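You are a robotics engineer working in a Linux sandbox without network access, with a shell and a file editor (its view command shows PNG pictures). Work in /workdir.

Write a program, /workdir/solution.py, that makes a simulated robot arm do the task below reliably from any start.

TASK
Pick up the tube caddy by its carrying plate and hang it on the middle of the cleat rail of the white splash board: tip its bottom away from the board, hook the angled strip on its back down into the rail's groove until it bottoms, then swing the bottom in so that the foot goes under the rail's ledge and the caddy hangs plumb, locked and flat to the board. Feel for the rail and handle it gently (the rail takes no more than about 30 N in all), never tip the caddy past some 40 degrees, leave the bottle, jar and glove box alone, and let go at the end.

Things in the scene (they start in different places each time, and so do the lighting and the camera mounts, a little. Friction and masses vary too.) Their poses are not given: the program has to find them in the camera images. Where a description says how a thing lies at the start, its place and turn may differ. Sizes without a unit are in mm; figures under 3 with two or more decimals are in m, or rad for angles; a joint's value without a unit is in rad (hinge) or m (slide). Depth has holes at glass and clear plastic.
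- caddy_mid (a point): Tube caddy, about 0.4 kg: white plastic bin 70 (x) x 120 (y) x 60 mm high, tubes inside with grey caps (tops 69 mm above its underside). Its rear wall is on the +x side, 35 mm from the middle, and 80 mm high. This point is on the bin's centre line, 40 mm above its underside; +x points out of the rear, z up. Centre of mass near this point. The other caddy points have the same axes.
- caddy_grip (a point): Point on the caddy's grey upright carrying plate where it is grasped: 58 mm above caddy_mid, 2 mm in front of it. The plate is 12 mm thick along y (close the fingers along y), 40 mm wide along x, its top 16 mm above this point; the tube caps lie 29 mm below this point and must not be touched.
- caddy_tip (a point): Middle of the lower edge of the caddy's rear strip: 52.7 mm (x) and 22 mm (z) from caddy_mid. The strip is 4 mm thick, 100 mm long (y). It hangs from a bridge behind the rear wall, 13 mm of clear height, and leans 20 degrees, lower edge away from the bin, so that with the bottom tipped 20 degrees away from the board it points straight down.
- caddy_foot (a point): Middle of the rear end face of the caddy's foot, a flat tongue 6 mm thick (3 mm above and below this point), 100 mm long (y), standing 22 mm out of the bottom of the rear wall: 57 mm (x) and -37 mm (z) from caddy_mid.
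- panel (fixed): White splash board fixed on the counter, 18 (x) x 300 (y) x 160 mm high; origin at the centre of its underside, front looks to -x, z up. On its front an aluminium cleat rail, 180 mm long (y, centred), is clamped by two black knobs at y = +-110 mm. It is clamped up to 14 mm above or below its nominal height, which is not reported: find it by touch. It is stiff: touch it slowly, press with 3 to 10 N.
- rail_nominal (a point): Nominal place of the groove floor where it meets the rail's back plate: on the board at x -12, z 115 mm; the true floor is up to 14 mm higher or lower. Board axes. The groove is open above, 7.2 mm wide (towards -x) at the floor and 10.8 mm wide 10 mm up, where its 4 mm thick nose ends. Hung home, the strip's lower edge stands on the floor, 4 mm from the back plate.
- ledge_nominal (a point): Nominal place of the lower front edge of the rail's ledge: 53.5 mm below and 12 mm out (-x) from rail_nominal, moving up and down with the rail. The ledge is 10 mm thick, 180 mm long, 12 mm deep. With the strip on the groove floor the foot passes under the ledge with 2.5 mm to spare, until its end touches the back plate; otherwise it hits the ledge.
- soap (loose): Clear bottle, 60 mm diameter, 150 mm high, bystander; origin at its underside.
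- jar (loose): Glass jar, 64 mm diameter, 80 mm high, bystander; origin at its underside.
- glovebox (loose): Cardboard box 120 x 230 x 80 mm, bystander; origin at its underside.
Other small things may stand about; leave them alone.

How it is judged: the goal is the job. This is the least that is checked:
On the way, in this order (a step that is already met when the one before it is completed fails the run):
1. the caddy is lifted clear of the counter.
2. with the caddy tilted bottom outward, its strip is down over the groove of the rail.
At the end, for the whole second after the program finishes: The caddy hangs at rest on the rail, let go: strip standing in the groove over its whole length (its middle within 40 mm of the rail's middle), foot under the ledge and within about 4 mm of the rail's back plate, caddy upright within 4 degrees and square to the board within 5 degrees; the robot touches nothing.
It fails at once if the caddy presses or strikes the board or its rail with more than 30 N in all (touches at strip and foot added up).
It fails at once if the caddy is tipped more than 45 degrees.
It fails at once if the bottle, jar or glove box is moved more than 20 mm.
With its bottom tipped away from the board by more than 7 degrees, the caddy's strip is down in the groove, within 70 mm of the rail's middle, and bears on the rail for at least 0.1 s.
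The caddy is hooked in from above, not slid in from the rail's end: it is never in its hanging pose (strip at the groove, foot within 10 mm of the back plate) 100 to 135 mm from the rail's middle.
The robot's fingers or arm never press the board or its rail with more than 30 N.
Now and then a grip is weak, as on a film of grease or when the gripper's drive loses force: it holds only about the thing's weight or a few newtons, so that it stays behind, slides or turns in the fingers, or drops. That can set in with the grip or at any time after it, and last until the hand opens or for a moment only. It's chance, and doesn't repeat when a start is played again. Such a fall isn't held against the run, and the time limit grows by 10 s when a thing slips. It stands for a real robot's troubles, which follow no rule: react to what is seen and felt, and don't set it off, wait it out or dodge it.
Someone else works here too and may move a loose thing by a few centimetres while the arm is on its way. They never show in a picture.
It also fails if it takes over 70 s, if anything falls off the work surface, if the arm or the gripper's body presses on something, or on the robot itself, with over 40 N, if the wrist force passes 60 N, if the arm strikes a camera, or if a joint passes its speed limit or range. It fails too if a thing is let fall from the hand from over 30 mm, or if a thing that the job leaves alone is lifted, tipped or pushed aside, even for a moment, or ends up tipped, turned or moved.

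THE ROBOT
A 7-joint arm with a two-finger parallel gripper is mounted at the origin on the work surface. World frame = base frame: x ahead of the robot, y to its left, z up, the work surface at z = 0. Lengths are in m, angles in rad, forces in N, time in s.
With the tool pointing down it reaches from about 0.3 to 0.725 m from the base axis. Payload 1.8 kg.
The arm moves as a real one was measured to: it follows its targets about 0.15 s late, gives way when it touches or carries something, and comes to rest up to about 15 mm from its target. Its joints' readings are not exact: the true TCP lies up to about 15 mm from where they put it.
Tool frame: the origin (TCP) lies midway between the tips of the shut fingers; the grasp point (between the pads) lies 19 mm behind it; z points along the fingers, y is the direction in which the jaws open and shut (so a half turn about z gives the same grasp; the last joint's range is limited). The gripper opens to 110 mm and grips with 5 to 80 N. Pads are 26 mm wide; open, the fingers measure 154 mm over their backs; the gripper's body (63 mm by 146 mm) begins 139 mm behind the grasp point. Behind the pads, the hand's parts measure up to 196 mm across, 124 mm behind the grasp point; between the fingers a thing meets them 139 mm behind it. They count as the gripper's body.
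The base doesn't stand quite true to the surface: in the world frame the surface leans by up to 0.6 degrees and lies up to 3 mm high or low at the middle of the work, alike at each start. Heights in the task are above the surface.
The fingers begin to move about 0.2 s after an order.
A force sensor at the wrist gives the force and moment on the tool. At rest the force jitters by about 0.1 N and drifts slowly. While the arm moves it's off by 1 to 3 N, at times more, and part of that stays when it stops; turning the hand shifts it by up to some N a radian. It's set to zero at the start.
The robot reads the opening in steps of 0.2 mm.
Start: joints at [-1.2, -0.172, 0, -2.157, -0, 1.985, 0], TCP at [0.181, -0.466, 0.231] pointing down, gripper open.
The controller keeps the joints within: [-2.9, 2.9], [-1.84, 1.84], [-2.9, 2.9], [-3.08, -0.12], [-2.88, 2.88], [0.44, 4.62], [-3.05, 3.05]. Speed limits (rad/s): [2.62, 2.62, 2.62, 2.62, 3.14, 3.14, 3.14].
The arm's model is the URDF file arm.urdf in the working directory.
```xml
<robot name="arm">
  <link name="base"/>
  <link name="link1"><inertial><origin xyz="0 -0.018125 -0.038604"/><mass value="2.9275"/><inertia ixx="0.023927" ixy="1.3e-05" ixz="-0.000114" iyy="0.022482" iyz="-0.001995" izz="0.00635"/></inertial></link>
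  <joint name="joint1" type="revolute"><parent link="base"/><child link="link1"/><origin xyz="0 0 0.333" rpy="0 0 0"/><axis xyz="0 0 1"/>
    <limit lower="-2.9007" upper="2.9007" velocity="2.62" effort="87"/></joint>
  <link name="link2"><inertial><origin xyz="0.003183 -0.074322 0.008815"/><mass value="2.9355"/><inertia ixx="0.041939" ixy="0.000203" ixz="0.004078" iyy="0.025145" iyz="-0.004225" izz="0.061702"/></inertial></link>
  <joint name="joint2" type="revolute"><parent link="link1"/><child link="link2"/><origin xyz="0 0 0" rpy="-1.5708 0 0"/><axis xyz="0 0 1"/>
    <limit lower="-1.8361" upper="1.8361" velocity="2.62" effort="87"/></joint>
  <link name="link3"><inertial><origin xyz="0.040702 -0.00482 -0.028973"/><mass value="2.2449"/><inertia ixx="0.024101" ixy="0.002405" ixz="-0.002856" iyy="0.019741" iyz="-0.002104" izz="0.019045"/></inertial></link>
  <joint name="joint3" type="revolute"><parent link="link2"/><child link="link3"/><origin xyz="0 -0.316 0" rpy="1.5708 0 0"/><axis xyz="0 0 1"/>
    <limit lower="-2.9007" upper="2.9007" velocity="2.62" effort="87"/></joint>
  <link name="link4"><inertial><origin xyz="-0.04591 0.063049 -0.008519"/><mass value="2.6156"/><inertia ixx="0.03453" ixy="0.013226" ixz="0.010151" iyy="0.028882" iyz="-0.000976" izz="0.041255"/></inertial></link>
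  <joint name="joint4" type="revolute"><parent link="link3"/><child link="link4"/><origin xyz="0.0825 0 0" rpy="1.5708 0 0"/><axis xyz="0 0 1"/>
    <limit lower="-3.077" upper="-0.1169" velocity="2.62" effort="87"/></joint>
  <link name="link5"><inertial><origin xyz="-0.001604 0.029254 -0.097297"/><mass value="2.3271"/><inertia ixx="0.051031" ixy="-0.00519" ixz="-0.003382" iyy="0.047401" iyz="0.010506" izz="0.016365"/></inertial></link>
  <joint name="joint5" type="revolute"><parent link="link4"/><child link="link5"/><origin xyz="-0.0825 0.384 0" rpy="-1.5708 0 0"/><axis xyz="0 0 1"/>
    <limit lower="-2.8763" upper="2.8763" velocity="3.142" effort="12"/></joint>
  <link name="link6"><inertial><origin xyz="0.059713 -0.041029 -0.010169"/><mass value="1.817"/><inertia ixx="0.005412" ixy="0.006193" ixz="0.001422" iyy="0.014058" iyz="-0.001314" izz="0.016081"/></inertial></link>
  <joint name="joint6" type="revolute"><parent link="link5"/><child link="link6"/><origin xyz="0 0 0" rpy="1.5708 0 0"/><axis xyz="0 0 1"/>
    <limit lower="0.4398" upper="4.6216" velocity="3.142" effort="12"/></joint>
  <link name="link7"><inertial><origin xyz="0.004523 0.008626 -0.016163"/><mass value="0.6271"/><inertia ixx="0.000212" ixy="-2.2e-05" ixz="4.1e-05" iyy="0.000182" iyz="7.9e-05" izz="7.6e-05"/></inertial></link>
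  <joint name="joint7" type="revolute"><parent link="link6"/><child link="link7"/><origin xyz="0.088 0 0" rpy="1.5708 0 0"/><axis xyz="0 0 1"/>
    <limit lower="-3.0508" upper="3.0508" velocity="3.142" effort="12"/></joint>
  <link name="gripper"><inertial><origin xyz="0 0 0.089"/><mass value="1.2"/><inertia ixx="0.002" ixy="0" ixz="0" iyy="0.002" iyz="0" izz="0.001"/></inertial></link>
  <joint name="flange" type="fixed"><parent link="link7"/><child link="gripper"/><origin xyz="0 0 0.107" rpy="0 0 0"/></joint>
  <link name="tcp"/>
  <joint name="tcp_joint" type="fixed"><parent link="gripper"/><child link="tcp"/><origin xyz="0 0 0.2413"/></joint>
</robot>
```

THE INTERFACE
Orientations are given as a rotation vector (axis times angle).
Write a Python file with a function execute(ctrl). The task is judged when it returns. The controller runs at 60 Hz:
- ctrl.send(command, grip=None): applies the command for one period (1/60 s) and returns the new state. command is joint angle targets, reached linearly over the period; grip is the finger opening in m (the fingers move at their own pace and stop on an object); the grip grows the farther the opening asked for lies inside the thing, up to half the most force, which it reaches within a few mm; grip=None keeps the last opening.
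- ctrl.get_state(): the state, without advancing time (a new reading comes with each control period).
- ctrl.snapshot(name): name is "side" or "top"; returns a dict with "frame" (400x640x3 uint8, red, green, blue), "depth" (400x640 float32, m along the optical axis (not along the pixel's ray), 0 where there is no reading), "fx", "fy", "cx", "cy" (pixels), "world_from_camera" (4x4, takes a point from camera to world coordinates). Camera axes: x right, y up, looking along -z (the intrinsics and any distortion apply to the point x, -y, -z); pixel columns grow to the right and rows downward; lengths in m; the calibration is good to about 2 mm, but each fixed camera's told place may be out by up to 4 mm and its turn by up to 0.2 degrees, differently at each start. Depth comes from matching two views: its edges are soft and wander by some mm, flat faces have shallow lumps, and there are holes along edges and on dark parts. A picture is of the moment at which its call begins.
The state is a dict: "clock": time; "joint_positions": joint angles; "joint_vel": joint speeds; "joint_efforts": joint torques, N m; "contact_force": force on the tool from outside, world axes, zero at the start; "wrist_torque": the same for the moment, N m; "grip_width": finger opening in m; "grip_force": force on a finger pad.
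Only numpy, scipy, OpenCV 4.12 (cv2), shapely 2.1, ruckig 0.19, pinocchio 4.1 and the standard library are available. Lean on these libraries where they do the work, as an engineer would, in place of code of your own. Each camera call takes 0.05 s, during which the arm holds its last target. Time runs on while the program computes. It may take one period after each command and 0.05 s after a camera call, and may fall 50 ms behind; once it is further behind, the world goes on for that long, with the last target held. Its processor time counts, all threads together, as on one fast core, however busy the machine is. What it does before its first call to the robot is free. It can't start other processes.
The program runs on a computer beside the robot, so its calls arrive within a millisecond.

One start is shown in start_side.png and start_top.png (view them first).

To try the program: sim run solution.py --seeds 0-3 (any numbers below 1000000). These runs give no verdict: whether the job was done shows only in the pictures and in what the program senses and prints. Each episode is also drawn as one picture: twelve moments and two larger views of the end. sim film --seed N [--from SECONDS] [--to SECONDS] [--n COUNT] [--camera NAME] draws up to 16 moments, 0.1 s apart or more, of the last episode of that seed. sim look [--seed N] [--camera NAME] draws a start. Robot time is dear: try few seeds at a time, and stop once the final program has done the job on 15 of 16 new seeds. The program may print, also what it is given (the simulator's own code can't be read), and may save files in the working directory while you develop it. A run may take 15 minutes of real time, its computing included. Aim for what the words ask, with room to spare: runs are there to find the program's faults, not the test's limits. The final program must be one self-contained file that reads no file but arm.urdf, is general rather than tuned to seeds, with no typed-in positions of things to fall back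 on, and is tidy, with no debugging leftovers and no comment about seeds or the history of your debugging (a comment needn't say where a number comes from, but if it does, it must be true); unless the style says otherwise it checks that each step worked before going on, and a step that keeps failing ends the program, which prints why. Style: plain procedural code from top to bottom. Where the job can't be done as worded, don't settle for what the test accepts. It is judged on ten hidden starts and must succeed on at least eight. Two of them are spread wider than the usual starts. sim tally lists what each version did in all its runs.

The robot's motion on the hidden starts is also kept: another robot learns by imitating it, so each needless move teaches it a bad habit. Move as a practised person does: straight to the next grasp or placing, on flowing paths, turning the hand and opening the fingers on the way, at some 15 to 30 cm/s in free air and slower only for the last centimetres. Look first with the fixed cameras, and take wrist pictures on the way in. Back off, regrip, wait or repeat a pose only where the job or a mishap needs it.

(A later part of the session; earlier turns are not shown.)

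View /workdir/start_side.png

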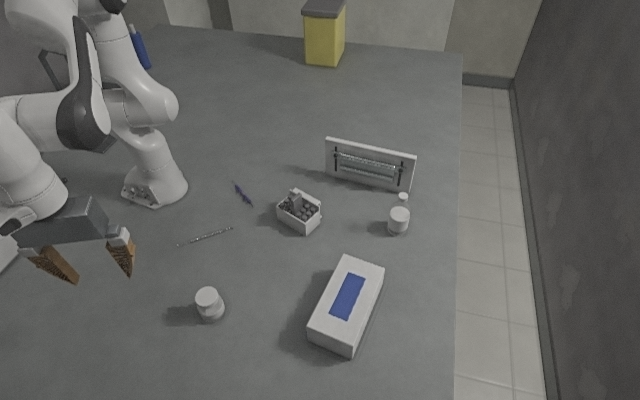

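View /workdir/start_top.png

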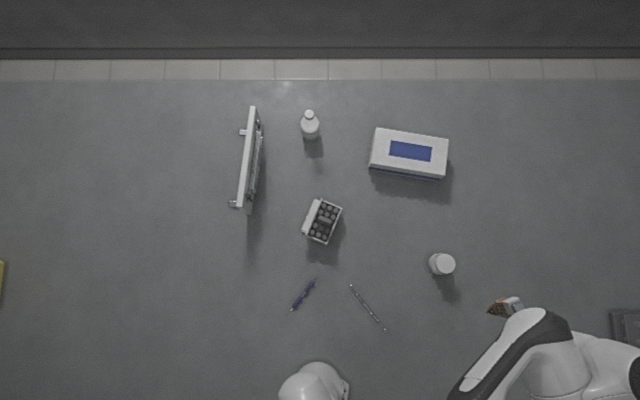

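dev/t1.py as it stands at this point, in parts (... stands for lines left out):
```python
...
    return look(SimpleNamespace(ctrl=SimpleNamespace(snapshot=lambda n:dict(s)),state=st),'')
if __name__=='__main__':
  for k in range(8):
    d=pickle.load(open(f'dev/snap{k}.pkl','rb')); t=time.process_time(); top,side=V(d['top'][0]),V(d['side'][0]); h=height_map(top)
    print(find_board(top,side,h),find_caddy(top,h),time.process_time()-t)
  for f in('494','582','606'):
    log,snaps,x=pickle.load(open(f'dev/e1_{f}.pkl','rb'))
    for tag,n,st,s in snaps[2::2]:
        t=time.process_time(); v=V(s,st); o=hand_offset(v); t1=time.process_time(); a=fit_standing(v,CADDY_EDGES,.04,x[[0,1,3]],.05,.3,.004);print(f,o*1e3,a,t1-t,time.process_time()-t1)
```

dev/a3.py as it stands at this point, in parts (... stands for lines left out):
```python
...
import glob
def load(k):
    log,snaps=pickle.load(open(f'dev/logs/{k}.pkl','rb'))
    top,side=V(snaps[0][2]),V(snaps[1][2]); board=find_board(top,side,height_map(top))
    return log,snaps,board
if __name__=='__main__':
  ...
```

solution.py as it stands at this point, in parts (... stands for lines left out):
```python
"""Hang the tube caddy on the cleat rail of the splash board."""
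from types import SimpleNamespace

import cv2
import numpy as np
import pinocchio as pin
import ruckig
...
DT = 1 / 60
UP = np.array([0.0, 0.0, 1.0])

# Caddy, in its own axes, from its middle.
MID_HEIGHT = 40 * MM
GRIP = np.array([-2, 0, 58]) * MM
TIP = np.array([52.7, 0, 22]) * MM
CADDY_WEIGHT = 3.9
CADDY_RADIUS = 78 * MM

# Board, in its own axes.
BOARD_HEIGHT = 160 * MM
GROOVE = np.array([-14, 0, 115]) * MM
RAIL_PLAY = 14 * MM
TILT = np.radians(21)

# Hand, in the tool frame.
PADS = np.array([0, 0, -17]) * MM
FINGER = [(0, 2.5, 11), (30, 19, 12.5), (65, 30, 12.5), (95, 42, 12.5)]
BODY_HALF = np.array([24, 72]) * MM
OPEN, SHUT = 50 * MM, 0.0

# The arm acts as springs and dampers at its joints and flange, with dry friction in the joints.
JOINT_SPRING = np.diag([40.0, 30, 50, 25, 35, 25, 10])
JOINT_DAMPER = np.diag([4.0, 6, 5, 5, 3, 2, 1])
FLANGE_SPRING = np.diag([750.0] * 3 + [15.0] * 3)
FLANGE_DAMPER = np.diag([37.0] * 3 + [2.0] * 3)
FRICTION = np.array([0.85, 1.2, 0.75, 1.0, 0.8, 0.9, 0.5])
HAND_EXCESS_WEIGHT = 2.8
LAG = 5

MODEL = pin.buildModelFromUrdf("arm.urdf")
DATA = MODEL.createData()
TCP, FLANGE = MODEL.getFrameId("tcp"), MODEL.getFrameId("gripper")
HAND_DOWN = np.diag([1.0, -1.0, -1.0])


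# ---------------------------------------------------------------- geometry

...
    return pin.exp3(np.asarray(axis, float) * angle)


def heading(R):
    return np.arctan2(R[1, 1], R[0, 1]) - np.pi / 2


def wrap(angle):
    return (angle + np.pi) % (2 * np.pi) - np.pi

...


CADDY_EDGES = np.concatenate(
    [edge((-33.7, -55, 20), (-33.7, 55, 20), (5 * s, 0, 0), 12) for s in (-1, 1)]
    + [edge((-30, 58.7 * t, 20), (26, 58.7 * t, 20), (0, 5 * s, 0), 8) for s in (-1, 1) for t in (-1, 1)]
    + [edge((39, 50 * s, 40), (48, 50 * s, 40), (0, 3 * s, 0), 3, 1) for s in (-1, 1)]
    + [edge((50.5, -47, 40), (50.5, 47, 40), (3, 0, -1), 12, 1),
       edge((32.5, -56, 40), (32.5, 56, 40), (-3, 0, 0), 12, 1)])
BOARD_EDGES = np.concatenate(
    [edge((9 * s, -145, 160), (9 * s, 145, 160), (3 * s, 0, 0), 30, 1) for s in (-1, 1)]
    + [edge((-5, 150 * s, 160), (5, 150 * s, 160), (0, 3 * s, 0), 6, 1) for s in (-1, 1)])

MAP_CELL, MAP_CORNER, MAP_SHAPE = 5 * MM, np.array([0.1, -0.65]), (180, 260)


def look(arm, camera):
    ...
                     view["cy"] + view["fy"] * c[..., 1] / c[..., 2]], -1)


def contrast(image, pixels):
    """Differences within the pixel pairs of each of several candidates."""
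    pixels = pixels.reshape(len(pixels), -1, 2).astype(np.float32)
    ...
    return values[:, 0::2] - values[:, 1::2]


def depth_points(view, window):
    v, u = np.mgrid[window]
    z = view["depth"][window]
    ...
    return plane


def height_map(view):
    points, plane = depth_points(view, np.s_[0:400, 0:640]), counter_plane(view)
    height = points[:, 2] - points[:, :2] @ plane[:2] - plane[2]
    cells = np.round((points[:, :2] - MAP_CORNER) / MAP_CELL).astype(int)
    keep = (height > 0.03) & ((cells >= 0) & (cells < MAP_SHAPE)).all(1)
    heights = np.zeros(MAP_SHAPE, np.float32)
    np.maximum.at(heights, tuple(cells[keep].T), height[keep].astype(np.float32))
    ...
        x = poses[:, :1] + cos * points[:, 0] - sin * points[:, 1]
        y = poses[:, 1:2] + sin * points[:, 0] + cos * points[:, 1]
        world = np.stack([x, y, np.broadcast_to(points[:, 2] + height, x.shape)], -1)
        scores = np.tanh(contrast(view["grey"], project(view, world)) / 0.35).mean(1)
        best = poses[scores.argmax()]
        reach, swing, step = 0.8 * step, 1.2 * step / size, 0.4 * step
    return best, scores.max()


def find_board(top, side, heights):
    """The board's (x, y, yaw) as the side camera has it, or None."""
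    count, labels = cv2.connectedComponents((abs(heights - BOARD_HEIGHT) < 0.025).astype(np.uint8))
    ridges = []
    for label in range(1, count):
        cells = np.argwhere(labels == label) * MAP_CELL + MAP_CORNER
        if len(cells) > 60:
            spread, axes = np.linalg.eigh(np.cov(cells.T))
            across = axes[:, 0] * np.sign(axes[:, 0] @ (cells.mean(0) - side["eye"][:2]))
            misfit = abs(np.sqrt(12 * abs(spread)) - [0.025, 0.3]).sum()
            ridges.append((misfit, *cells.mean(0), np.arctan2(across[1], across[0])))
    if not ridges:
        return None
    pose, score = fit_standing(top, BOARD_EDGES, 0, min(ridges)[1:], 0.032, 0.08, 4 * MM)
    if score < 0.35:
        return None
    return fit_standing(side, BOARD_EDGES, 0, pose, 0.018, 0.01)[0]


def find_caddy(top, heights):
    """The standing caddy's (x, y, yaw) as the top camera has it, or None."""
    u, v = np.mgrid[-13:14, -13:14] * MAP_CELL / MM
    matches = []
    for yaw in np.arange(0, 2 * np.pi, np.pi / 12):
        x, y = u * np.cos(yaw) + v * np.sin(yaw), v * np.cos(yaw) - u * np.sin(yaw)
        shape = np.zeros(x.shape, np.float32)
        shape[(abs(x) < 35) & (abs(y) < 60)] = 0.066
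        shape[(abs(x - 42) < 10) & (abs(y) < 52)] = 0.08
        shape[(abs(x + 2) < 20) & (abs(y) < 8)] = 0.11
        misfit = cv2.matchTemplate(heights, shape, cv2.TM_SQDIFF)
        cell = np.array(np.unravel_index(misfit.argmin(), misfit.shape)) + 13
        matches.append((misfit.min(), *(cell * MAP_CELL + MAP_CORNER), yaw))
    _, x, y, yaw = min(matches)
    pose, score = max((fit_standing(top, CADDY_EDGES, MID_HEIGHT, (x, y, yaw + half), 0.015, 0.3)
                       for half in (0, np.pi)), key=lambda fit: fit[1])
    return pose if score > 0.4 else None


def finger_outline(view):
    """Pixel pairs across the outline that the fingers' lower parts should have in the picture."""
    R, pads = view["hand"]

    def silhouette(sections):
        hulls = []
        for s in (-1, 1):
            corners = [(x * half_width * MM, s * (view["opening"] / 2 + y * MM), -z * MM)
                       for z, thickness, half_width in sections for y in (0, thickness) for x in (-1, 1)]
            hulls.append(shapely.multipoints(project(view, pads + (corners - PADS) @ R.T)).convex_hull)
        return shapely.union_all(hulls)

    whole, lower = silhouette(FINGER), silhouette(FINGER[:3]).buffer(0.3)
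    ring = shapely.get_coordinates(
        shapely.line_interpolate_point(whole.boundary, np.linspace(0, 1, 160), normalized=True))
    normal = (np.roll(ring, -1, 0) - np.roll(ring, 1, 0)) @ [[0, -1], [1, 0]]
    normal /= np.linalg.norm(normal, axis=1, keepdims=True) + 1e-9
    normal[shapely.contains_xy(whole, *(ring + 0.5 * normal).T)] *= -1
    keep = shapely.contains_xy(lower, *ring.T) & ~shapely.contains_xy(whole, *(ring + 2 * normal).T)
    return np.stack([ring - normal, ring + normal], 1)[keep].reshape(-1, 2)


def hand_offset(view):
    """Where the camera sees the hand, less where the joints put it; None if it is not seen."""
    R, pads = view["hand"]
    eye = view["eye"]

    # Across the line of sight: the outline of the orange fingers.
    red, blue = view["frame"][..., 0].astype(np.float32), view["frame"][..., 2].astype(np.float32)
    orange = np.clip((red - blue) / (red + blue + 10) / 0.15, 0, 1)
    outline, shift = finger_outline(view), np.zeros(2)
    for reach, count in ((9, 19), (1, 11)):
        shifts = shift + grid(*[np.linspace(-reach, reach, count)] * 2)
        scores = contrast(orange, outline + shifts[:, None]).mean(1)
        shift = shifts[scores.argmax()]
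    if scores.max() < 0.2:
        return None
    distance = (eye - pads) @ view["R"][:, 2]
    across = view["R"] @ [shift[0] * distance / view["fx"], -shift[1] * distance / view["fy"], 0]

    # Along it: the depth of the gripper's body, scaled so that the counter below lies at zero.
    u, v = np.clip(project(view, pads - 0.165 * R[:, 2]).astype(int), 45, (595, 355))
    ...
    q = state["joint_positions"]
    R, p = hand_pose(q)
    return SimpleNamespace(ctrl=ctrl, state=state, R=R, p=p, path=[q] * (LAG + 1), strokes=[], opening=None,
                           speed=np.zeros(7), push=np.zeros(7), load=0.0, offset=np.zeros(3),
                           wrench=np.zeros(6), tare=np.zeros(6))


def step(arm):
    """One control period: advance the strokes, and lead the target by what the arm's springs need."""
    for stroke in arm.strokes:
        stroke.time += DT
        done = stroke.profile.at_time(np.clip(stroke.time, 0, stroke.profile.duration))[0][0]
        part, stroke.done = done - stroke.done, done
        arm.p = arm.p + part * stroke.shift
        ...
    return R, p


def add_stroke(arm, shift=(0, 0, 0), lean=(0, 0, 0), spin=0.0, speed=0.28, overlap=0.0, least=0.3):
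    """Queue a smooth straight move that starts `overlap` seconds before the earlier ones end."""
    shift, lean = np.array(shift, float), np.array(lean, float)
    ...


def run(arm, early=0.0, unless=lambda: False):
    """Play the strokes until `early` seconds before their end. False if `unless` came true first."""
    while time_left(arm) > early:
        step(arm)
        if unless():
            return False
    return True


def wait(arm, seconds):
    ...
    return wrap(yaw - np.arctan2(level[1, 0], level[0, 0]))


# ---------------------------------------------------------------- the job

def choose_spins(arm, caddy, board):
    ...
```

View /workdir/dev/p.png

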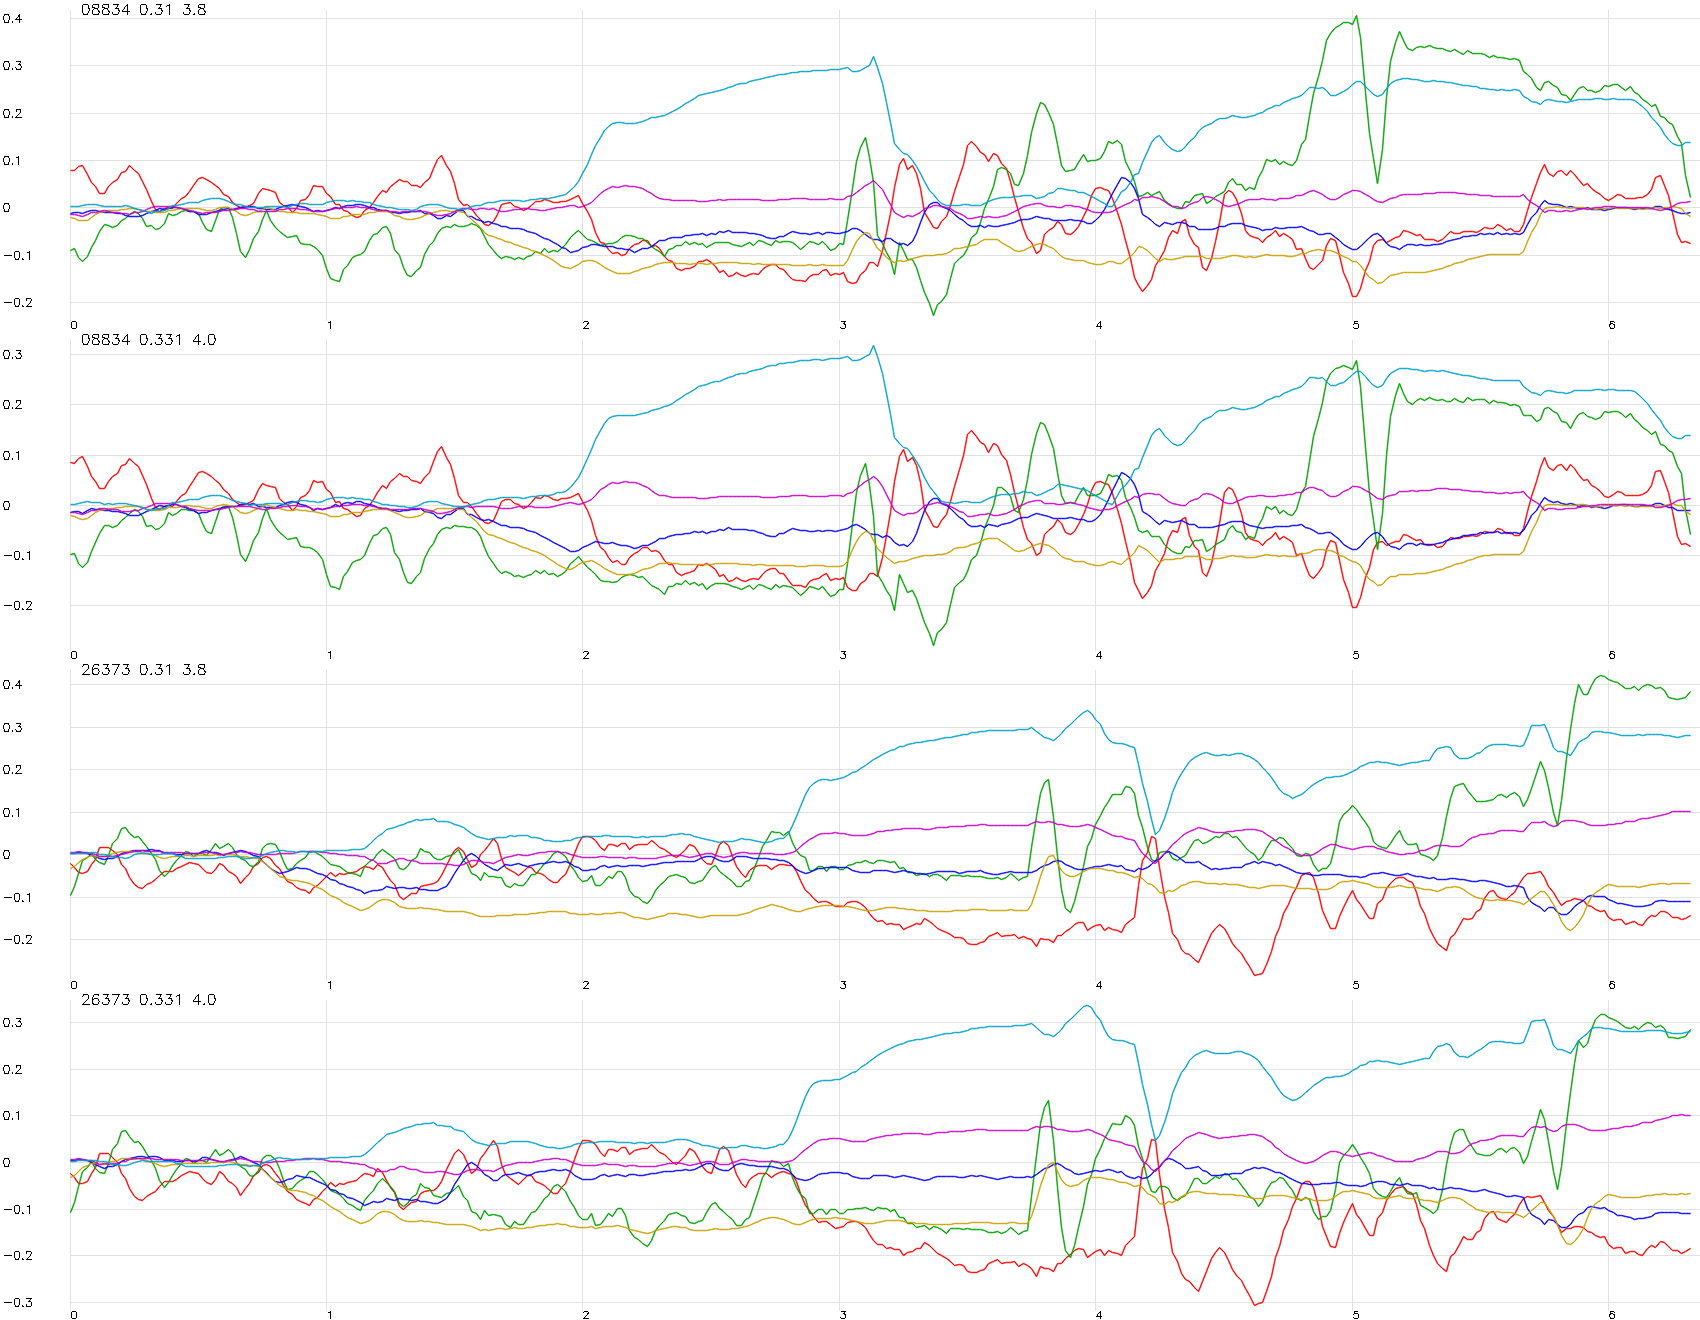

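```bash
cd /workdir; cp solution.py dev/v1.py; python3 - <<'E'
s=open('solution.py').read()
head=s[:s.index("# ---------------------------------------------------------------- the job")]
def rep(a,b):
    global head
    assert head.count(a)==1,a
    head=head.replace(a,b)
rep('''"""Hang the tube caddy on the cleat rail of the splash board."""''','''"""Hang the tube caddy on the cleat rail of the splash board.

Depth finds things roughly and colour edges place them. The caddy, the board and the hand itself are all
placed with the side camera, so that its calibration error cancels. The groove is found by touch.
"""''')
a=head.index("# Caddy, in its own axes"); b=head.index("# The arm acts as")
head=head[:a]+'''# Caddy, in its own axes, from its middle.
MID_HEIGHT = 40 * MM
GRIP = np.array([-2, 0, 58]) * MM
TIP = np.array([52.7, 0, 22]) * MM
BOX_LOW, BOX_HIGH = np.array([-35, -60, -40]) * MM, np.array([57, 60, 40]) * MM
CADDY_WEIGHT = 3.9

# Board, in its own axes.
BOARD_HEIGHT = 160 * MM
RAIL_FRONT = -27 * MM
FLOOR_NOMINAL, RAIL_PLAY = 115 * MM, 14 * MM

# Hooking. The bridge overhangs the strip, so the tilt is eased as the strip goes down into the groove.
ENTRY_TILT, SEAT_TILT = np.radians(20), np.radians(15.5)
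ENTRY_X, TOUCH_X, HOME_X = -35 * MM, -15 * MM, -16.5 * MM   # the strip's edge, in board axes
ENTRY_RISE, ENTRY_CEILING = 21 * MM, 146 * MM               # its height over the floor, and at most
PRESS = 5.5

# Hand, in the tool frame.
PADS = np.array([0, 0, -17]) * MM                           # the point that is put on the caddy's grip
FINGER = [(0, 2.5, 11), (30, 19, 12.5), (65, 30, 12.5), (95, 42, 12.5)]   # mm from tip, thickness, half width
BODY_HALF = np.array([24, 72]) * MM                         # the body as the camera sees it
SENSOR_LEVER = 0.31                                         # from the wrist's moment centre to the pads
WEIGHT_MOMENT = 3.8                                         # of hand and caddy about it, held level
OPEN, SHUT = 50 * MM, 0.0
HOVER = 70 * MM

'''+head[b:]
rep('''HAND_DOWN = np.diag([1.0, -1.0, -1.0])\n''','''HAND_DOWN = np.diag([1.0, -1.0, -1.0])\nX, Y = np.eye(3)[:2]\n''')
rep('''def heading(R):
    return np.arctan2(R[1, 1], R[0, 1]) - np.pi / 2


''','')
rep('''    [edge((-33.7, -55, 20), (-33.7, 55, 20), (5 * s, 0, 0), 12) for s in (-1, 1)]''','''    [edge((-33.5, -55, 20), (-33.5, 55, 20), (5 * s, 0, 0), 12) for s in (-1, 1)]''')
rep("edge((50.5, -47, 40), (50.5, 47, 40), (3, 0, -1), 12, 1)","edge((52, -47, 40), (52, 47, 40), (3, 0, -1), 12, 1)")
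rep("edge((32.5, -56, 40), (32.5, 56, 40), (-3, 0, 0), 12, 1)])","edge((32, -56, 40), (32, 56, 40), (-3, 0, 0), 12, 1)])\nRAISED_CADDY_EDGES = np.concatenate([CADDY_EDGES, edge((-35, -56, -40), (-35, 56, -40), (0, 0, -3), 20, 1)])")
rep('''def height_map(view):
''','''def height_map(view, ceiling):
    """Height above the counter of everything lower than the ceiling, cell by cell."""
''')
rep("keep = (height > 0.03) & ((cells","keep = (height > 0.03) & (height < ceiling) & ((cells")
a=head.index("def find_board"); b=head.index("def finger_outline")
head=head[:a]+'''def find_board(top, side, heights):
    """The board's axes, origin and rough groove height as the side camera has them, or None."""
    count, labels = cv2.connectedComponents((abs(heights - BOARD_HEIGHT) < 0.025).astype(np.uint8))
    ridges = []
    for label in range(1, count):
        cells = np.argwhere(labels == label) * MAP_CELL + MAP_CORNER
        if len(cells) > 60:
            spread, axes = np.linalg.eigh(np.cov(cells.T))
            across = axes[:, 0] * np.sign(axes[:, 0] @ (cells.mean(0) - side["eye"][:2]))
            misfit = abs(np.sqrt(12 * abs(spread)) - [0.025, 0.3]).sum()
            ridges.append((misfit, *cells.mean(0), np.arctan2(across[1], across[0])))
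    if not ridges:
        return None
    pose, score = fit_standing(top, BOARD_EDGES, 0, min(ridges)[1:], 0.032, 0.08, 4 * MM)
    if score < 0.35:
        return None
    x, y, yaw = fit_standing(side, BOARD_EDGES, 0, pose, 0.018, 0.01)[0]
    R, origin = turn(UP, yaw), np.array([x, y, 0])

    # The black knobs move with the rail; they show 3 mm below the groove floor.
    floors = FLOOR_NOMINAL + np.linspace(-RAIL_PLAY, RAIL_PLAY, 29)
    knobs = grid([-22], [-115, -105, 105, 115], [-7, -5, -3, -1, 1]) * MM
    shade = sample(side["grey"], project(side, origin + (knobs + floors[:, None, None] * UP) @ R.T)).mean(1)
    return SimpleNamespace(R=R, origin=origin, yaw=yaw, floor=floors[shade.argmin()])


def find_caddy(view, heights):
    """The standing caddy's (x, y, yaw) as this camera has it, or None."""
    u, v = np.mgrid[-13:14, -13:14] * MAP_CELL / MM
    yaws, misfits = np.arange(0, 2 * np.pi, np.pi / 12), []
    for yaw in yaws:
        x, y = u * np.cos(yaw) + v * np.sin(yaw), v * np.cos(yaw) - u * np.sin(yaw)
        shape = np.zeros(x.shape, np.float32)
        shape[(abs(x) < 35) & (abs(y) < 60)] = 0.066
        shape[(abs(x - 42) < 10) & (abs(y) < 52)] = 0.08
        shape[(abs(x + 2) < 20) & (abs(y) < 8)] = 0.11
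        misfits.append(cv2.matchTemplate(heights, shape, cv2.TM_SQDIFF))
    misfits = np.array(misfits)
    for _ in range(4):
        k, i, j = np.unravel_index(misfits.argmin(), misfits.shape)
        place = np.array([i + 13, j + 13]) * MAP_CELL + MAP_CORNER
        for yaw in yaws[k] + np.array([0, 4, 1, -1, 3, 5, 2, 6]) * np.pi / 4:
            pose, score = fit_standing(view, CADDY_EDGES, MID_HEIGHT, (*place, yaw), 0.02, 0.4, 4 * MM)
            if score > CADDY_SEEN and plate_stands(view, pose):
                return pose
        misfits[:, max(i - 10, 0):i + 11, max(j - 10, 0):j + 11] = np.inf
    return None


def plate_stands(view, caddy):
    """Whether the depth picture has the carrying plate where a caddy standing like this would hold it."""
    plate = np.r_[caddy[:2], MID_HEIGHT] + turn(UP, caddy[2]) @ GRIP
    u, v = np.clip(project(view, plate).astype(int), 12, (628, 388))
    points = depth_points(view, np.s_[v - 12:v + 12, u - 12:u + 12])
    return (np.linalg.norm(points - plate, axis=1) < 0.028).sum() > 15


def fit_raised(view, R, mid):
    """How the caddy differs from the pose (R, mid): pitch about its grip, shift across the view, score."""
    points, shifts = RAISED_CADDY_EDGES.reshape(-1, 3) - GRIP, grid(np.arange(-6, 7), np.arange(-9, 10))
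    fits = []
    for pitch in np.radians(np.arange(-28, 21, 2)):
        pixels = project(view, mid + (GRIP + points @ turn(Y, pitch).T) @ R.T)
        near = shifts[edge_score(view, pixels + shifts[:, None]).argmax()] + grid(*[np.linspace(-0.6, 0.6, 5)] * 2)
        scores = edge_score(view, pixels + near[:, None])
        fits.append((scores.max(), pitch, *near[scores.argmax()]))
    score, pitch, *shift = max(fits)
    return pitch, across_view(view, mid, shift), score


'''+head[b:]
a=head.index("def contrast"); b=head.index("def depth_points")
head=head[:a]+'''def across_view(view, point, shift):
    """The move of a point, square to the optical axis, that shifts it by so many pixels."""
    distance = (view["eye"] - point) @ view["R"][:, 2]
    return view["R"] @ [shift[0] * distance / view["fx"], -shift[1] * distance / view["fy"], 0]


def sample(image, pixels):
    return cv2.remap(image, pixels.astype(np.float32), None, cv2.INTER_LINEAR, borderMode=cv2.BORDER_REPLICATE)


def contrast(image, pixels):
    """Differences within the pixel pairs; one row for each candidate pose."""
    values = sample(image, pixels)
    return values[:, 0::2] - values[:, 1::2]


def edge_score(view, pixels):
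    return np.tanh(contrast(view["grey"], pixels) / 0.35).mean(1)


'''+head[b:]
rep('''np.tanh(contrast(view["grey"], project(view, world)) / 0.35).mean(1)''','edge_score(view, project(view, world))')
rep('''    distance = (eye - pads) @ view["R"][:, 2]
    across = view["R"] @ [shift[0] * distance / view["fx"], -shift[1] * distance / view["fy"], 0]
''','''    across = across_view(view, pads, shift)
''')
rep("\nMAP_CELL, MAP","CADDY_SEEN = 0.38\n\nMAP_CELL, MAP")
rep('''offset=np.zeros(3),
                           wrench=np.zeros(6), tare=np.zeros(6))''','''offset=np.zeros(3),
                           wrench=np.zeros(6), tare=np.zeros(6), start=p)''')
rep("def step(arm):","def step(arm, pace=1.0):")
rep("stroke.time += DT\n        done = stroke.profile.at_time(np.clip(stroke.time, 0, stroke.profile.duration))[0][0]","stroke.time += pace * DT\n        done = progress(stroke)")
rep('''def step(arm, pace''','''def progress(stroke, ahead=0.0):
    return stroke.profile.at_time(min(max(stroke.time + ahead, 0), stroke.profile.duration))[0][0]


def step(arm, pace''')
a=head.index("def goal"); b=head.index("def add_stroke")
head=head[:a]+'''def planned(arm, ahead=np.inf):
    """The pose in which the queued strokes will have the hand so many seconds from now, or at their end."""
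    R, p = arm.R, arm.p
    for s in arm.strokes:
        part = progress(s, ahead) - s.done
        R, p = turn(s.lean, part) @ R @ turn(-UP, part * s.spin), p + part * s.shift
    return R, p


'''+head[b:]
rep('''"""Play the strokes until `early` seconds before their end. False if `unless` came true first."""
    while time_left(arm) > early:
        step(arm)
        if unless():
            return False
    return True
''','''"""Play the strokes until `early` seconds before their end. Brake and return False if `unless` comes true."""
    while time_left(arm) > early:
        step(arm)
        if unless():
            for pace in np.linspace(1, 0, 10):
                step(arm, pace)
            arm.strokes = []
            return False
    return True


def relax(arm):
    """Stop pressing: hold the pose that the hand really has."""
    q = arm.state["joint_positions"]
    arm.path, arm.strokes, arm.speed = [q] * (LAG + 1), [], np.zeros(7)
    arm.R, arm.p = hand_pose(q)


def let_go(arm):
    """Open the fingers and wait until they are clear of the plate."""
    arm.opening = OPEN
    for _ in range(60):
        step(arm)
        if arm.state["grip_force"] < 1 and arm.load:
            arm.load = 0.0
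            relax(arm)
        if arm.state["grip_width"] > 0.7 * OPEN:
            break
    arm.load = 0.0
''')
job='''# ---------------------------------------------------------------- picking up

def choose_grasp(arm, caddy, board):
    """Which way round to grasp (0 or pi), and the hand's turns to the caddy and on to the board."""
    bearings = np.arctan2([caddy[1], board.origin[1]], [caddy[0], board.origin[0]])
    R, p = planned(arm)
    options = []
    for half in (0, np.pi):
        for first, second in grid([-1, 0, 1], [-1, 0, 1]) * 2 * np.pi:
            first += spin_to(R, caddy[2] + half)
            second += wrap(board.yaw - caddy[2])
            wrist = arm.path[-1][6] + bearings - np.arctan2(p[1], p[0]) - [first, first + second]
            options.append((abs(wrist).max() > 2.6, 0.6 * abs(first) + abs(second), half, first, second))
    return min(options)[2:]


def grip_point(caddy):
    return np.r_[caddy[:2], MID_HEIGHT] + turn(UP, caddy[2]) @ GRIP


def follow_caddy(side, caddy):
    """The caddy's pose in a new picture, where someone may have moved it; None if it is not seen."""
    pose, score = fit_standing(side, CADDY_EDGES, MID_HEIGHT, caddy, 0.006, 0.04)
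    if score < 1.15 * CADDY_SEEN:
        pose, score = fit_standing(side, CADDY_EDGES, MID_HEIGHT, caddy, 0.06, 0.35, 4 * MM)
    return pose if score > 0.8 * CADDY_SEEN else None


def pick(arm, caddy, board, obstacles):
    """Take the caddy by its plate. Returns how it sits in the hand, or None."""
    half, spin, onward = choose_grasp(arm, caddy, board)
    arm.opening = OPEN
    R, p = planned(arm)
    shift = grip_point(caddy) + HOVER * UP - arm.offset - p
    route = shapely.LineString([p[:2], p[:2] + shift[:2]])
    tall = shapely.multipoints(obstacles[obstacles[:, 2] > 0.12, :2])
    add_stroke(arm, shift * [1, 1, 0], lean_to(R, -UP), spin, overlap=0.2)
    if shapely.dwithin(route, tall, 0.09):
        add_stroke(arm, shift * UP, overlap=0.4)
    else:
        add_stroke(arm, shift * UP, overlap=1.1, least=min(1.1, time_left(arm)))
    run(arm, early=0.2)

    # Correct for where the hand and the caddy are seen now, and go on down.
    side = look(arm, "side")
    offset, seen = hand_offset(side), follow_caddy(side, caddy)
    if offset is None or seen is None:
        print("lost sight of the caddy or the hand")
        return None
    arm.offset, onward, caddy = offset, onward - wrap(seen[2] - caddy[2]), seen
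    R, p = planned(arm)
    shift = grip_point(caddy) - arm.offset - p
    add_stroke(arm, shift * [1, 1, 0], spin=spin_to(R, caddy[2] + half), overlap=np.inf)
    add_stroke(arm, shift * UP, speed=0.12, overlap=0.45)
    free = arm.wrench[2]
    if not run(arm, early=0.1, unless=lambda: arm.wrench[2] - free > 7):
        print("the fingers met something on the way down")
        return None

    side = look(arm, "side")
    seen = fit_standing(side, CADDY_EDGES, MID_HEIGHT, caddy, 0.012, 0.04)
    if seen[1] < 0.4 * CADDY_SEEN or np.linalg.norm(seen[0][:2] - caddy[:2]) > 0.007:
        print("the caddy has moved under the hand")
        return None
    arm.opening = SHUT
    for _ in range(60):
        step(arm)
        if arm.state["grip_width"] < 0.014 and not arm.strokes:
            break
    wait(arm, 0.1)
    if not holding(arm):
        print("the fingers did not close on the plate")
        return None
    R, p = hand_pose(arm.state["joint_positions"])
    axes = HAND_DOWN @ turn(UP, half)
    mid = R.T @ (grip_point(caddy) - arm.offset - p) * [1, 0, 1] - axes @ GRIP
    return SimpleNamespace(R=axes, mid=mid, tip=mid + axes @ TIP, half=half, onward=onward, spot=caddy)


def holding(arm):
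    return 0.007 < arm.state["grip_width"] < 0.015


# ---------------------------------------------------------------- carrying

def list_obstacles(heights, caddy, board):
    """Rows of x, y, height and the room to leave, for all that stands on the counter but the caddy."""
    heights = cv2.medianBlur(heights, 3)
    points = np.c_[np.argwhere(heights > 0) * MAP_CELL + MAP_CORNER, heights[heights > 0]]
    on_caddy = (points - [*caddy[:2], 0]) @ turn(UP, caddy[2])
    on_board = (points - board.origin) @ board.R
    other = ((on_caddy < BOX_LOW - 0.025) | (on_caddy > BOX_HIGH + 0.025))[:, :2].any(1)
    other &= (abs(on_board[:, :2]) > [0.05, 0.175]).any(1)
    rim = grid([RAIL_FRONT, 0.009], np.linspace(-0.15, 0.15, 31), [BOARD_HEIGHT]) @ board.R.T + board.origin
    return np.r_[np.c_[points[other], np.full(other.sum(), 0.04)], np.c_[rim, np.full(len(rim), 0.01)]]


def path_is_clear(arm, hold, obstacles):
    """Whether the caddy, once it has left its place, keeps clear of the obstacles on the queued strokes."""
    for ahead in np.arange(0.1, time_left(arm) + 0.1, 0.1):
        R, p = planned(arm, ahead)
        if np.linalg.norm((p - arm.p)[:2]) < 0.003 and abs(R[:, 1] @ arm.R[:, 0]) < 0.04:
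            continue
        mid, axes = p + arm.offset + R @ hold.mid, R @ hold.R
        near = obstacles[obstacles[:, 2] > mid[2] - MID_HEIGHT - 0.015]
        local = (near[:, :2] - mid[:2]) @ axes[:2, :2]
        gap = np.linalg.norm(local - np.clip(local, BOX_LOW[:2], BOX_HIGH[:2]), axis=1)
        if (gap < near[:, 3]).any():
            return False
    return True


def entry_pose(arm, hold, board):
    """Where the hand has the tilted caddy's strip just in front of the board, above the groove."""
    R = board.R @ turn(Y, ENTRY_TILT) @ hold.R.T
    tip = board.origin + board.R @ [ENTRY_X, 0, min(board.floor + ENTRY_RISE, ENTRY_CEILING)]
    return R, tip - R @ hold.tip - arm.offset


def carry(arm, hold, board, obstacles):
    """Lift the caddy and bring it, turned and tilted, before the rail. False if it is lost on the way."""
    entry = entry_pose(arm, hold, board)[1]
    inward = board.R[:, 0]
    spin = hold.onward + wrap(spin_to(arm.R, board.yaw + hold.half) - hold.onward)
    arm.load = CADDY_WEIGHT

    # A caddy that stands close under the rail is drawn out before it is lifted.
    corners = grid(*zip(BOX_LOW, BOX_HIGH)) @ turn(UP, hold.spot[2]).T + [*hold.spot[:2], 0]
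    corners = (corners - board.origin) @ board.R
    crowding = corners[:, 0].max() - RAIL_FRONT + 0.015
    if crowding > 0 and corners[:, 0].min() < 0 and abs(corners[:, 1]).min() < 0.15:
        add_stroke(arm, 0.008 * UP)
        add_stroke(arm, -crowding * inward, overlap=0.1)
        run(arm)

    # The lowest and most flowing way that is clear; failing that, the last.
    level = max(entry[2] - arm.p[2], 0.06)
    for rise, overlap in ((level, 0.55), (max(level, 0.11), 0.45), (max(level, 0.11), 0.25), (0.195, 0.3)):
        arm.strokes = []
        add_stroke(arm, rise * UP)
        add_stroke(arm, (entry - 0.05 * inward - arm.p) * [1, 1, 0], spin=spin, overlap=overlap)
        if path_is_clear(arm, hold, obstacles):
            break
    R, p = planned(arm)
    add_stroke(arm, entry - p, lean_to(R, entry_pose(arm, hold, board)[0][:, 2]), overlap=0.55, least=1.0)
    return run(arm, unless=lambda: not holding(arm))


def check_hold(arm, hold):
    """Look at the caddy in the hand and take small errors into account. Returns its pitch, and if it sits well."""
    side = look(arm, "side")
    R, p = side["hand"]
    offset = hand_offset(side)
    if offset is not None:
        ray = (p - side["eye"]) / np.linalg.norm(p - side["eye"])
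        change = offset - arm.offset
        arm.offset = offset - 0.5 * (change @ ray) * ray
    pitch, shift, score = fit_raised(side, R @ hold.R, p + arm.offset + R @ hold.mid)
    print("  hold", np.degrees(pitch), shift, score, offset)
    if score < 0.22 or abs(pitch) > np.radians(7) or abs(shift[2]) > 0.007:
        return pitch, False
    grip = hold.mid + hold.R @ GRIP + R.T @ shift
    if abs(pitch) > np.radians(3):
        hold.R = hold.R @ turn(Y, pitch)
    hold.mid = grip - hold.R @ GRIP
    hold.tip = hold.mid + hold.R @ TIP
    return 0.0, True


def set_down(arm, hold, pitch, board, obstacles):
    """Stand a caddy that has slipped in the fingers on the counter, before the board or where it was."""
    level = lean_to(arm.R @ hold.R @ turn(Y, pitch), UP)
    add_stroke(arm, -0.05 * board.R[:, 0], level)
    R, p = planned(arm)
    add_stroke(arm, (MID_HEIGHT + GRIP[2] + 0.025 - arm.offset[2] - p[2]) * UP, overlap=0.3)
    if not path_is_clear(arm, hold, obstacles[obstacles[:, 2] != BOARD_HEIGHT]):
        arm.strokes.pop()
        back = grip_point(hold.spot) + 0.025 * UP - arm.offset - p
        add_stroke(arm, (0.3 - p[2]) * UP, overlap=0.3)
        add_stroke(arm, back * [1, 1, 0], spin=-hold.onward, overlap=0.2)
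        add_stroke(arm, (p[2] + back[2] - 0.3) * UP, overlap=0.2)
    if run(arm, early=0.15, unless=lambda: not holding(arm)):
        add_stroke(arm, -0.035 * UP, speed=0.03, overlap=0.2)
        run(arm, early=1.0)
        borne = arm.tare[2]
        run(arm, unless=lambda: arm.wrench[2] - borne > 3 or not holding(arm))


# ---------------------------------------------------------------- hooking

def sense(arm, hold, board):
    """In board axes: the strip's place, the caddy's tilt, and the force and moment on the strip's edge."""
    R, p = hand_pose(arm.state["joint_positions"])
    force, moment = np.split(arm.wrench - arm.tare, 2)
    moment = (moment - np.cross(R @ (hold.tip + SENSOR_LEVER * UP), force)
              - WEIGHT_MOMENT * np.cross(R[:, 2] - arm.tare_axis, -UP))
    up = R @ hold.R[:, 2] @ board.R
    return SimpleNamespace(tip=(p + arm.offset + R @ hold.tip - board.origin) @ board.R,
                           tilt=np.arctan2(up[0], up[2]), force=force @ board.R, moment=moment @ board.R)


def nudge(arm, hold, board, velocity, rates=(0, 0, 0)):
    """Move the strip's edge and turn the caddy about it for one period, in board axes; sense the result."""
    tip = arm.p + arm.R @ hold.tip + board.R @ velocity * DT
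    arm.R = turn(board.R @ rates, DT) @ arm.R
    arm.p = tip - arm.R @ hold.tip
    step(arm)
    return sense(arm, hold, board)


def bear_down(arm, hold, board, felt, x, swing):
    """One period of pressing the strip down, sprung towards x, and letting it lie square in the groove."""
    velocity = [3 * (x - felt.tip[0]) + 0.004 * felt.force[0], 0.002 * felt.force[1], 0.005 * (felt.force[2] - PRESS)]
    bearing = np.clip(felt.force[2] / 2 - 0.75, 0, 1)
    rates = [0.08 * bearing * felt.moment[0], -swing, 0.15 * felt.moment[2]]
    return nudge(arm, hold, board, np.clip(velocity, -0.03, 0.03), rates)


def touch_board(arm, hold, board):
    """Move the strip in until it meets the board. Returns where it did, or None."""
    readings = []
    for _ in range(9):
        step(arm)
        readings.append(arm.wrench.copy())
    arm.tare, arm.tare_axis = np.mean(readings[3:], 0), hand_pose(arm.state["joint_positions"])[0][:, 2]
    height = min(board.floor + ENTRY_RISE, ENTRY_CEILING)
    felt = sense(arm, hold, board)
    for tick in range(200):
        felt = nudge(arm, hold, board, [0.02 * min(tick / 8, 1), 0, 3 * (height - felt.tip[2])])
        if not holding(arm) or felt.tip[0] > TOUCH_X + 0.018:
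            break
        if felt.force[0] < -1.5:
            return felt.tip
    return None


def seat(arm, hold, board, touch, doubt):
    """Lower the strip until it stands on the groove floor. Returns the x it is held at, or None."""
    # What the camera misjudges lies along its line of sight, so the touch also corrects the height.
    ray = (board.origin + BOARD_HEIGHT * UP - board.eye) @ board.R
    floor = board.floor + np.clip((touch[0] - TOUCH_X) * ray[2] / ray[0], -0.008, 0.008)
    x, tilt, heights = touch[0] + HOME_X - TOUCH_X, ENTRY_TILT, []
    felt = sense(arm, hold, board)
    for tick in range(360):
        swing = np.radians(7) * (tilt > SEAT_TILT and (felt.tip[2] < floor + 0.014 or felt.force[2] > 3))
        tilt -= swing * DT
        felt = bear_down(arm, hold, board, felt, x, swing)
        if not holding(arm) or felt.tip[2] < floor - doubt - 0.003:
            break
        heights = heights + [felt.tip[2]] if felt.force[2] > 3 and tilt <= SEAT_TILT else []
        if len(heights) > 15 and heights[-15] - heights[-1] < 0.7 * MM:
            print("  stall", arm.state["clock"], felt.tip, floor, felt.moment)
            if felt.tip[2] < floor + doubt:
                return x
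            if x < touch[0] - 0.006:
                break
            x, heights = x - 0.002, []   # caught on an edge above the groove: ease off the board
    return None


def swing_in(arm, hold, board, x):
    """Swing the bottom in about the strip until the foot meets the back plate. False if it is stopped short."""
    felt = sense(arm, hold, board)
    height, swing, stopped = felt.tip[2], 0.0, 0
    for _ in range(300):
        resistance = max(felt.moment[1] / 0.45, -felt.force[0] / 4.5)
        wanted = min(np.radians(13), np.radians(3) + 2 * felt.tilt) * np.clip(2 - 2 * resistance, -0.5, 1)
        swing = min(wanted, swing + np.radians(1))
        felt = bear_down(arm, hold, board, felt, x, swing)
        if not holding(arm) or felt.tip[2] < height - 0.01 or felt.tip[0] < x - 0.007:
            break
        stopped = stopped + 1 if resistance > 0.7 else 0
        if felt.tilt < np.radians(-0.5) or (felt.tilt < np.radians(3.5) and stopped > 6):
            print("  home", arm.state["clock"], felt.tip, np.degrees(felt.tilt), felt.force, felt.moment)
            return felt.force[2] > 2
        if stopped > 60:
            break
    return False


def hangs(arm, board):
    """Whether the side camera sees the caddy upright on the rail."""
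    side = look(arm, "side")
    mid = board.origin + board.R @ (np.array([HOME_X, 0, board.floor]) - TIP)
    pitch, shift, score = fit_raised(side, board.R, mid)
    print("  hangs", np.degrees(pitch), shift, score)
    return score > 0.3 and abs(pitch) < np.radians(5) and abs(shift[2]) < 0.006


def unhook(arm, hold, board):
    """Tip the caddy out again and lift it back to the entry pose. False if it is lost or held fast."""
    relax(arm)
    felt = sense(arm, hold, board)
    x = felt.tip[0]
    for _ in range(120):
        if felt.tilt > SEAT_TILT or not holding(arm):
            break
        velocity = [3 * (x - felt.tip[0]) + 0.004 * felt.force[0], 0, 0.003 * (felt.force[2] - 1)]
        felt = nudge(arm, hold, board, velocity, [0, np.radians(13), 0])
    R, p = entry_pose(arm, hold, board)
    lean = pin.log3(R @ arm.R.T)
    lift = p[2] - arm.p[2]
    add_stroke(arm, lift * UP + np.cross(lean, -arm.R @ hold.tip) * [1, 1, 0], lean, speed=0.04)
    add_stroke(arm, p - planned(arm)[1], speed=0.06, overlap=0.1)
    return run(arm, unless=lambda: not holding(arm) or np.linalg.norm((arm.wrench - arm.tare)[:3]) > 7)


def hook(arm, hold, board, obstacles):
    """From the entry pose, hang the caddy. Otherwise leave it on the counter, and return False."""
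    for doubt in (0.007, 0.009, 0.014):
        pitch, sits_well = check_hold(arm, hold)
        if not sits_well:
            print("the caddy has slipped in the fingers")
            break
        touch = touch_board(arm, hold, board)
        print("  touch", arm.state["clock"], touch, board.floor)
        x = None if touch is None else seat(arm, hold, board, touch, doubt)
        if x is not None and swing_in(arm, hold, board, x) and hangs(arm, board):
            return True
        print("the board was not felt" if touch is None else
              "the groove floor was not felt" if x is None else "the foot did not go home")
        if hangs(arm, board):
            return True
        if not holding(arm) or not unhook(arm, hold, board):
            return False
    arm.tare = arm.wrench.copy()
    set_down(arm, hold, pitch, board, obstacles)
    return False


# ---------------------------------------------------------------- the job

def withdraw(arm, height):
    """Let go and raise the pads to this height."""
    let_go(arm)
    add_stroke(arm, max(height - arm.p[2], 0) * UP)
    add_stroke(arm, lean=lean_to(arm.R, -UP), overlap=0.3)
    run(arm)


def find_caddy_again(arm):
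    """After a mishap: look past the hand, and if that fails, take the arm out of the cameras' way."""
    side = look(arm, "side")
    caddy = find_caddy(side, height_map(side, 0.13))
    if caddy is not None:
        return caddy
    aside = arm.start + [0.15, 0.1, 0]
    add_stroke(arm, max(aside[2] - arm.p[2], 0) * UP)
    add_stroke(arm, (aside - arm.p) * [1, 1, 0], spin=arm.path[-1][6] * 0.5, overlap=0.3)
    run(arm)
    top, side = look(arm, "top"), look(arm, "side")
    return survey_caddy(top, side, height_map(top, 0.2))


def survey_caddy(top, side, heights):
    caddy = find_caddy(top, heights)
    return None if caddy is None else fit_standing(side, CADDY_EDGES, MID_HEIGHT, caddy, 0.018, 0.02)[0]


def execute(ctrl):
    arm = connect(ctrl)
    top, side = look(arm, "top"), look(arm, "side")
    heights = height_map(top, 0.2)
    board, caddy = find_board(top, side, heights), survey_caddy(top, side, heights)
    if board is None or caddy is None:
        print("Stopped: the board or the caddy was not found.")
        return
    board.eye = side["eye"]
    obstacles = list_obstacles(heights, caddy, board)

    for _ in range(4):
        hold = pick(arm, caddy, board, obstacles)
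        if hold is not None:
            if carry(arm, hold, board, obstacles):
                hook(arm, hold, board, obstacles)
            else:
                print("the caddy was lost on the way")
        withdraw(arm, max(arm.p[2] + 0.06, 0.18))
        if hold is not None and hangs(arm, board):
            print("Done: the caddy hangs on the rail.")
            return
        caddy = find_caddy_again(arm)
        if caddy is None:
            print("Stopped: the caddy neither hangs on the rail nor is seen standing on the counter.")
            return
    print("Stopped: the caddy could not be hung in four tries.")
'''
open('solution.py','w').write(head+job)
E
cat > dev/t1.py <<'E'
import sys,pickle,time; sys.path.insert(0,'.')
from solution import *
np.set_printoptions(suppress=True,precision=4,linewidth=200)
def V(s,st=None):
    st=st or dict(joint_positions=np.zeros(7),grip_width=0)
    return look(SimpleNamespace(ctrl=SimpleNamespace(snapshot=lambda n:dict(s)),state=st),'')
if __name__=='__main__':
  for k in range(8):
    d=pickle.load(open(f'dev/snap{k}.pkl','rb')); t=time.process_time(); top,side=V(d['top'][0]),V(d['side'][0]); h=height_map(top,.2)
    b=find_board(top,side,h); c=survey_caddy(top,side,h); t1=time.process_time(); o=list_obstacles(h,c,b)
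    print(b.origin,b.floor,c,round(t1-t,2),len(o),find_caddy(side,height_map(side,.13)),round(time.process_time()-t1,2),fit_standing(side,CADDY_EDGES,.04,c,.006,.04)[1])
    r=[fit_standing(side,CADDY_EDGES,.04,c+[0,0,a],.02,.4,.004)[1] for a in np.arange(1,8)*np.pi/4]+[fit_standing(top,CADDY_EDGES,.04,c+[0,0,a],.02,.4,.004)[1] for a in np.arange(1,8)*np.pi/4]; print(np.round(r,2))
  for f in('494','582','606'):
    log,snaps,x=pickle.load(open(f'dev/e1_{f}.pkl','rb'))
    for tag,n,st,s in snaps[2:6:2]:
        v=V(s,st); print(f,find_caddy(v,height_map(v,.13)),follow_caddy(v,x[[0,1,3]]))
E
sed -i 's/height_map(top))/height_map(top,.2)); board=np.r_[board.origin[:2],board.yaw]/' dev/a3.py
OMP_NUM_THREADS=1 OPENBLAS_NUM_THREADS=1 python3 dev/t1.py
```

```text
[0.6554 0.2418 0.    ] 0.11 [ 0.499  -0.1462  5.7512] 0.1 1682 [ 0.4994 -0.1464  5.7463] 0.05 0.5876542
[0.17 0.22 0.1  0.3  0.12 0.19 0.17 0.17 0.24 0.11 0.44 0.1  0.23 0.17]
[0.5608 0.1517 0.    ] 0.10500000000000001 [ 0.4907 -0.0607  5.3209] 0.1 1715 [ 0.4906 -0.0612  5.316 ] 0.07 0.532485
[0.13 0.2  0.12 0.25 0.1  0.12 0.2  0.11 0.22 0.1  0.43 0.13 0.25 0.18]
[0.5196 0.2385 0.    ] 0.117 [ 0.6066 -0.1936  4.0805] 0.1 1594 [ 0.6066 -0.1936  4.0756] 0.07 0.63852924
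[0.15 0.21 0.16 0.35 0.1  0.22 0.15 0.15 0.19 0.15 0.43 0.14 0.16 0.18]
[0.5861 0.2347 0.    ] 0.123 [ 0.5782 -0.0997  1.004 ] 0.1 1694 [ 0.5784 -0.0994  1.0008] 0.07 0.60516155
[0.13 0.21 0.14 0.36 0.11 0.23 0.14 0.17 0.16 0.14 0.39 0.11 0.25 0.17]
[0.5062 0.2119 0.    ] 0.117 [ 0.4838 -0.0003  1.2671] 0.09 1668 [ 0.484  -0.0006  1.2622] 0.06 0.4898423
[0.11 0.16 0.11 0.3  0.12 0.11 0.15 0.14 0.19 0.13 0.46 0.12 0.16 0.13]
[0.6332 0.1091 0.    ] 0.129 [ 0.5767 -0.0948  5.6646] 0.09 1601 [ 0.577  -0.095   5.6597] 0.07 0.48686072
[0.13 0.21 0.1  0.25 0.11 0.15 0.15 0.14 0.22 0.1  0.39 0.09 0.19 0.14]
[0.5405 0.3374 0.    ] 0.109 [ 0.4345 -0.3006  1.7442] 0.1 1645 [ 0.4344 -0.3006  1.7393] 0.07 0.68220425
[0.15 0.25 0.17 0.44 0.18 0.17 0.16 0.16 0.23 0.11 0.34 0.13 0.18 0.12]
[0.6135 0.1142 0.    ] 0.10300000000000001 [ 0.5258 -0.0511  5.9931] 0.1 1641 [ 0.526  -0.051   5.9882] 0.07 0.543777
[0.22 0.23 0.18 0.26 0.15 0.19 0.2  0.21 0.25 0.19 0.51 0.12 0.29 0.22]
494 [ 0.4994 -0.1464  5.7397] [ 0.4992 -0.1453  5.7514]
494 [ 0.499  -0.146   5.7463] [ 0.4992 -0.1453  5.7514]
582 [ 0.5784 -0.1     1.014 ] [ 0.5782 -0.0999  1.0122]
582 [ 0.5784 -0.0994  1.0004] [ 0.5782 -0.0997  1.0022]
606 [ 0.6234 -0.202   4.0737] [ 0.6231 -0.2021  4.0763]
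606 [ 0.623  -0.2026  4.0889] [ 0.6231 -0.2027  4.0896]
```

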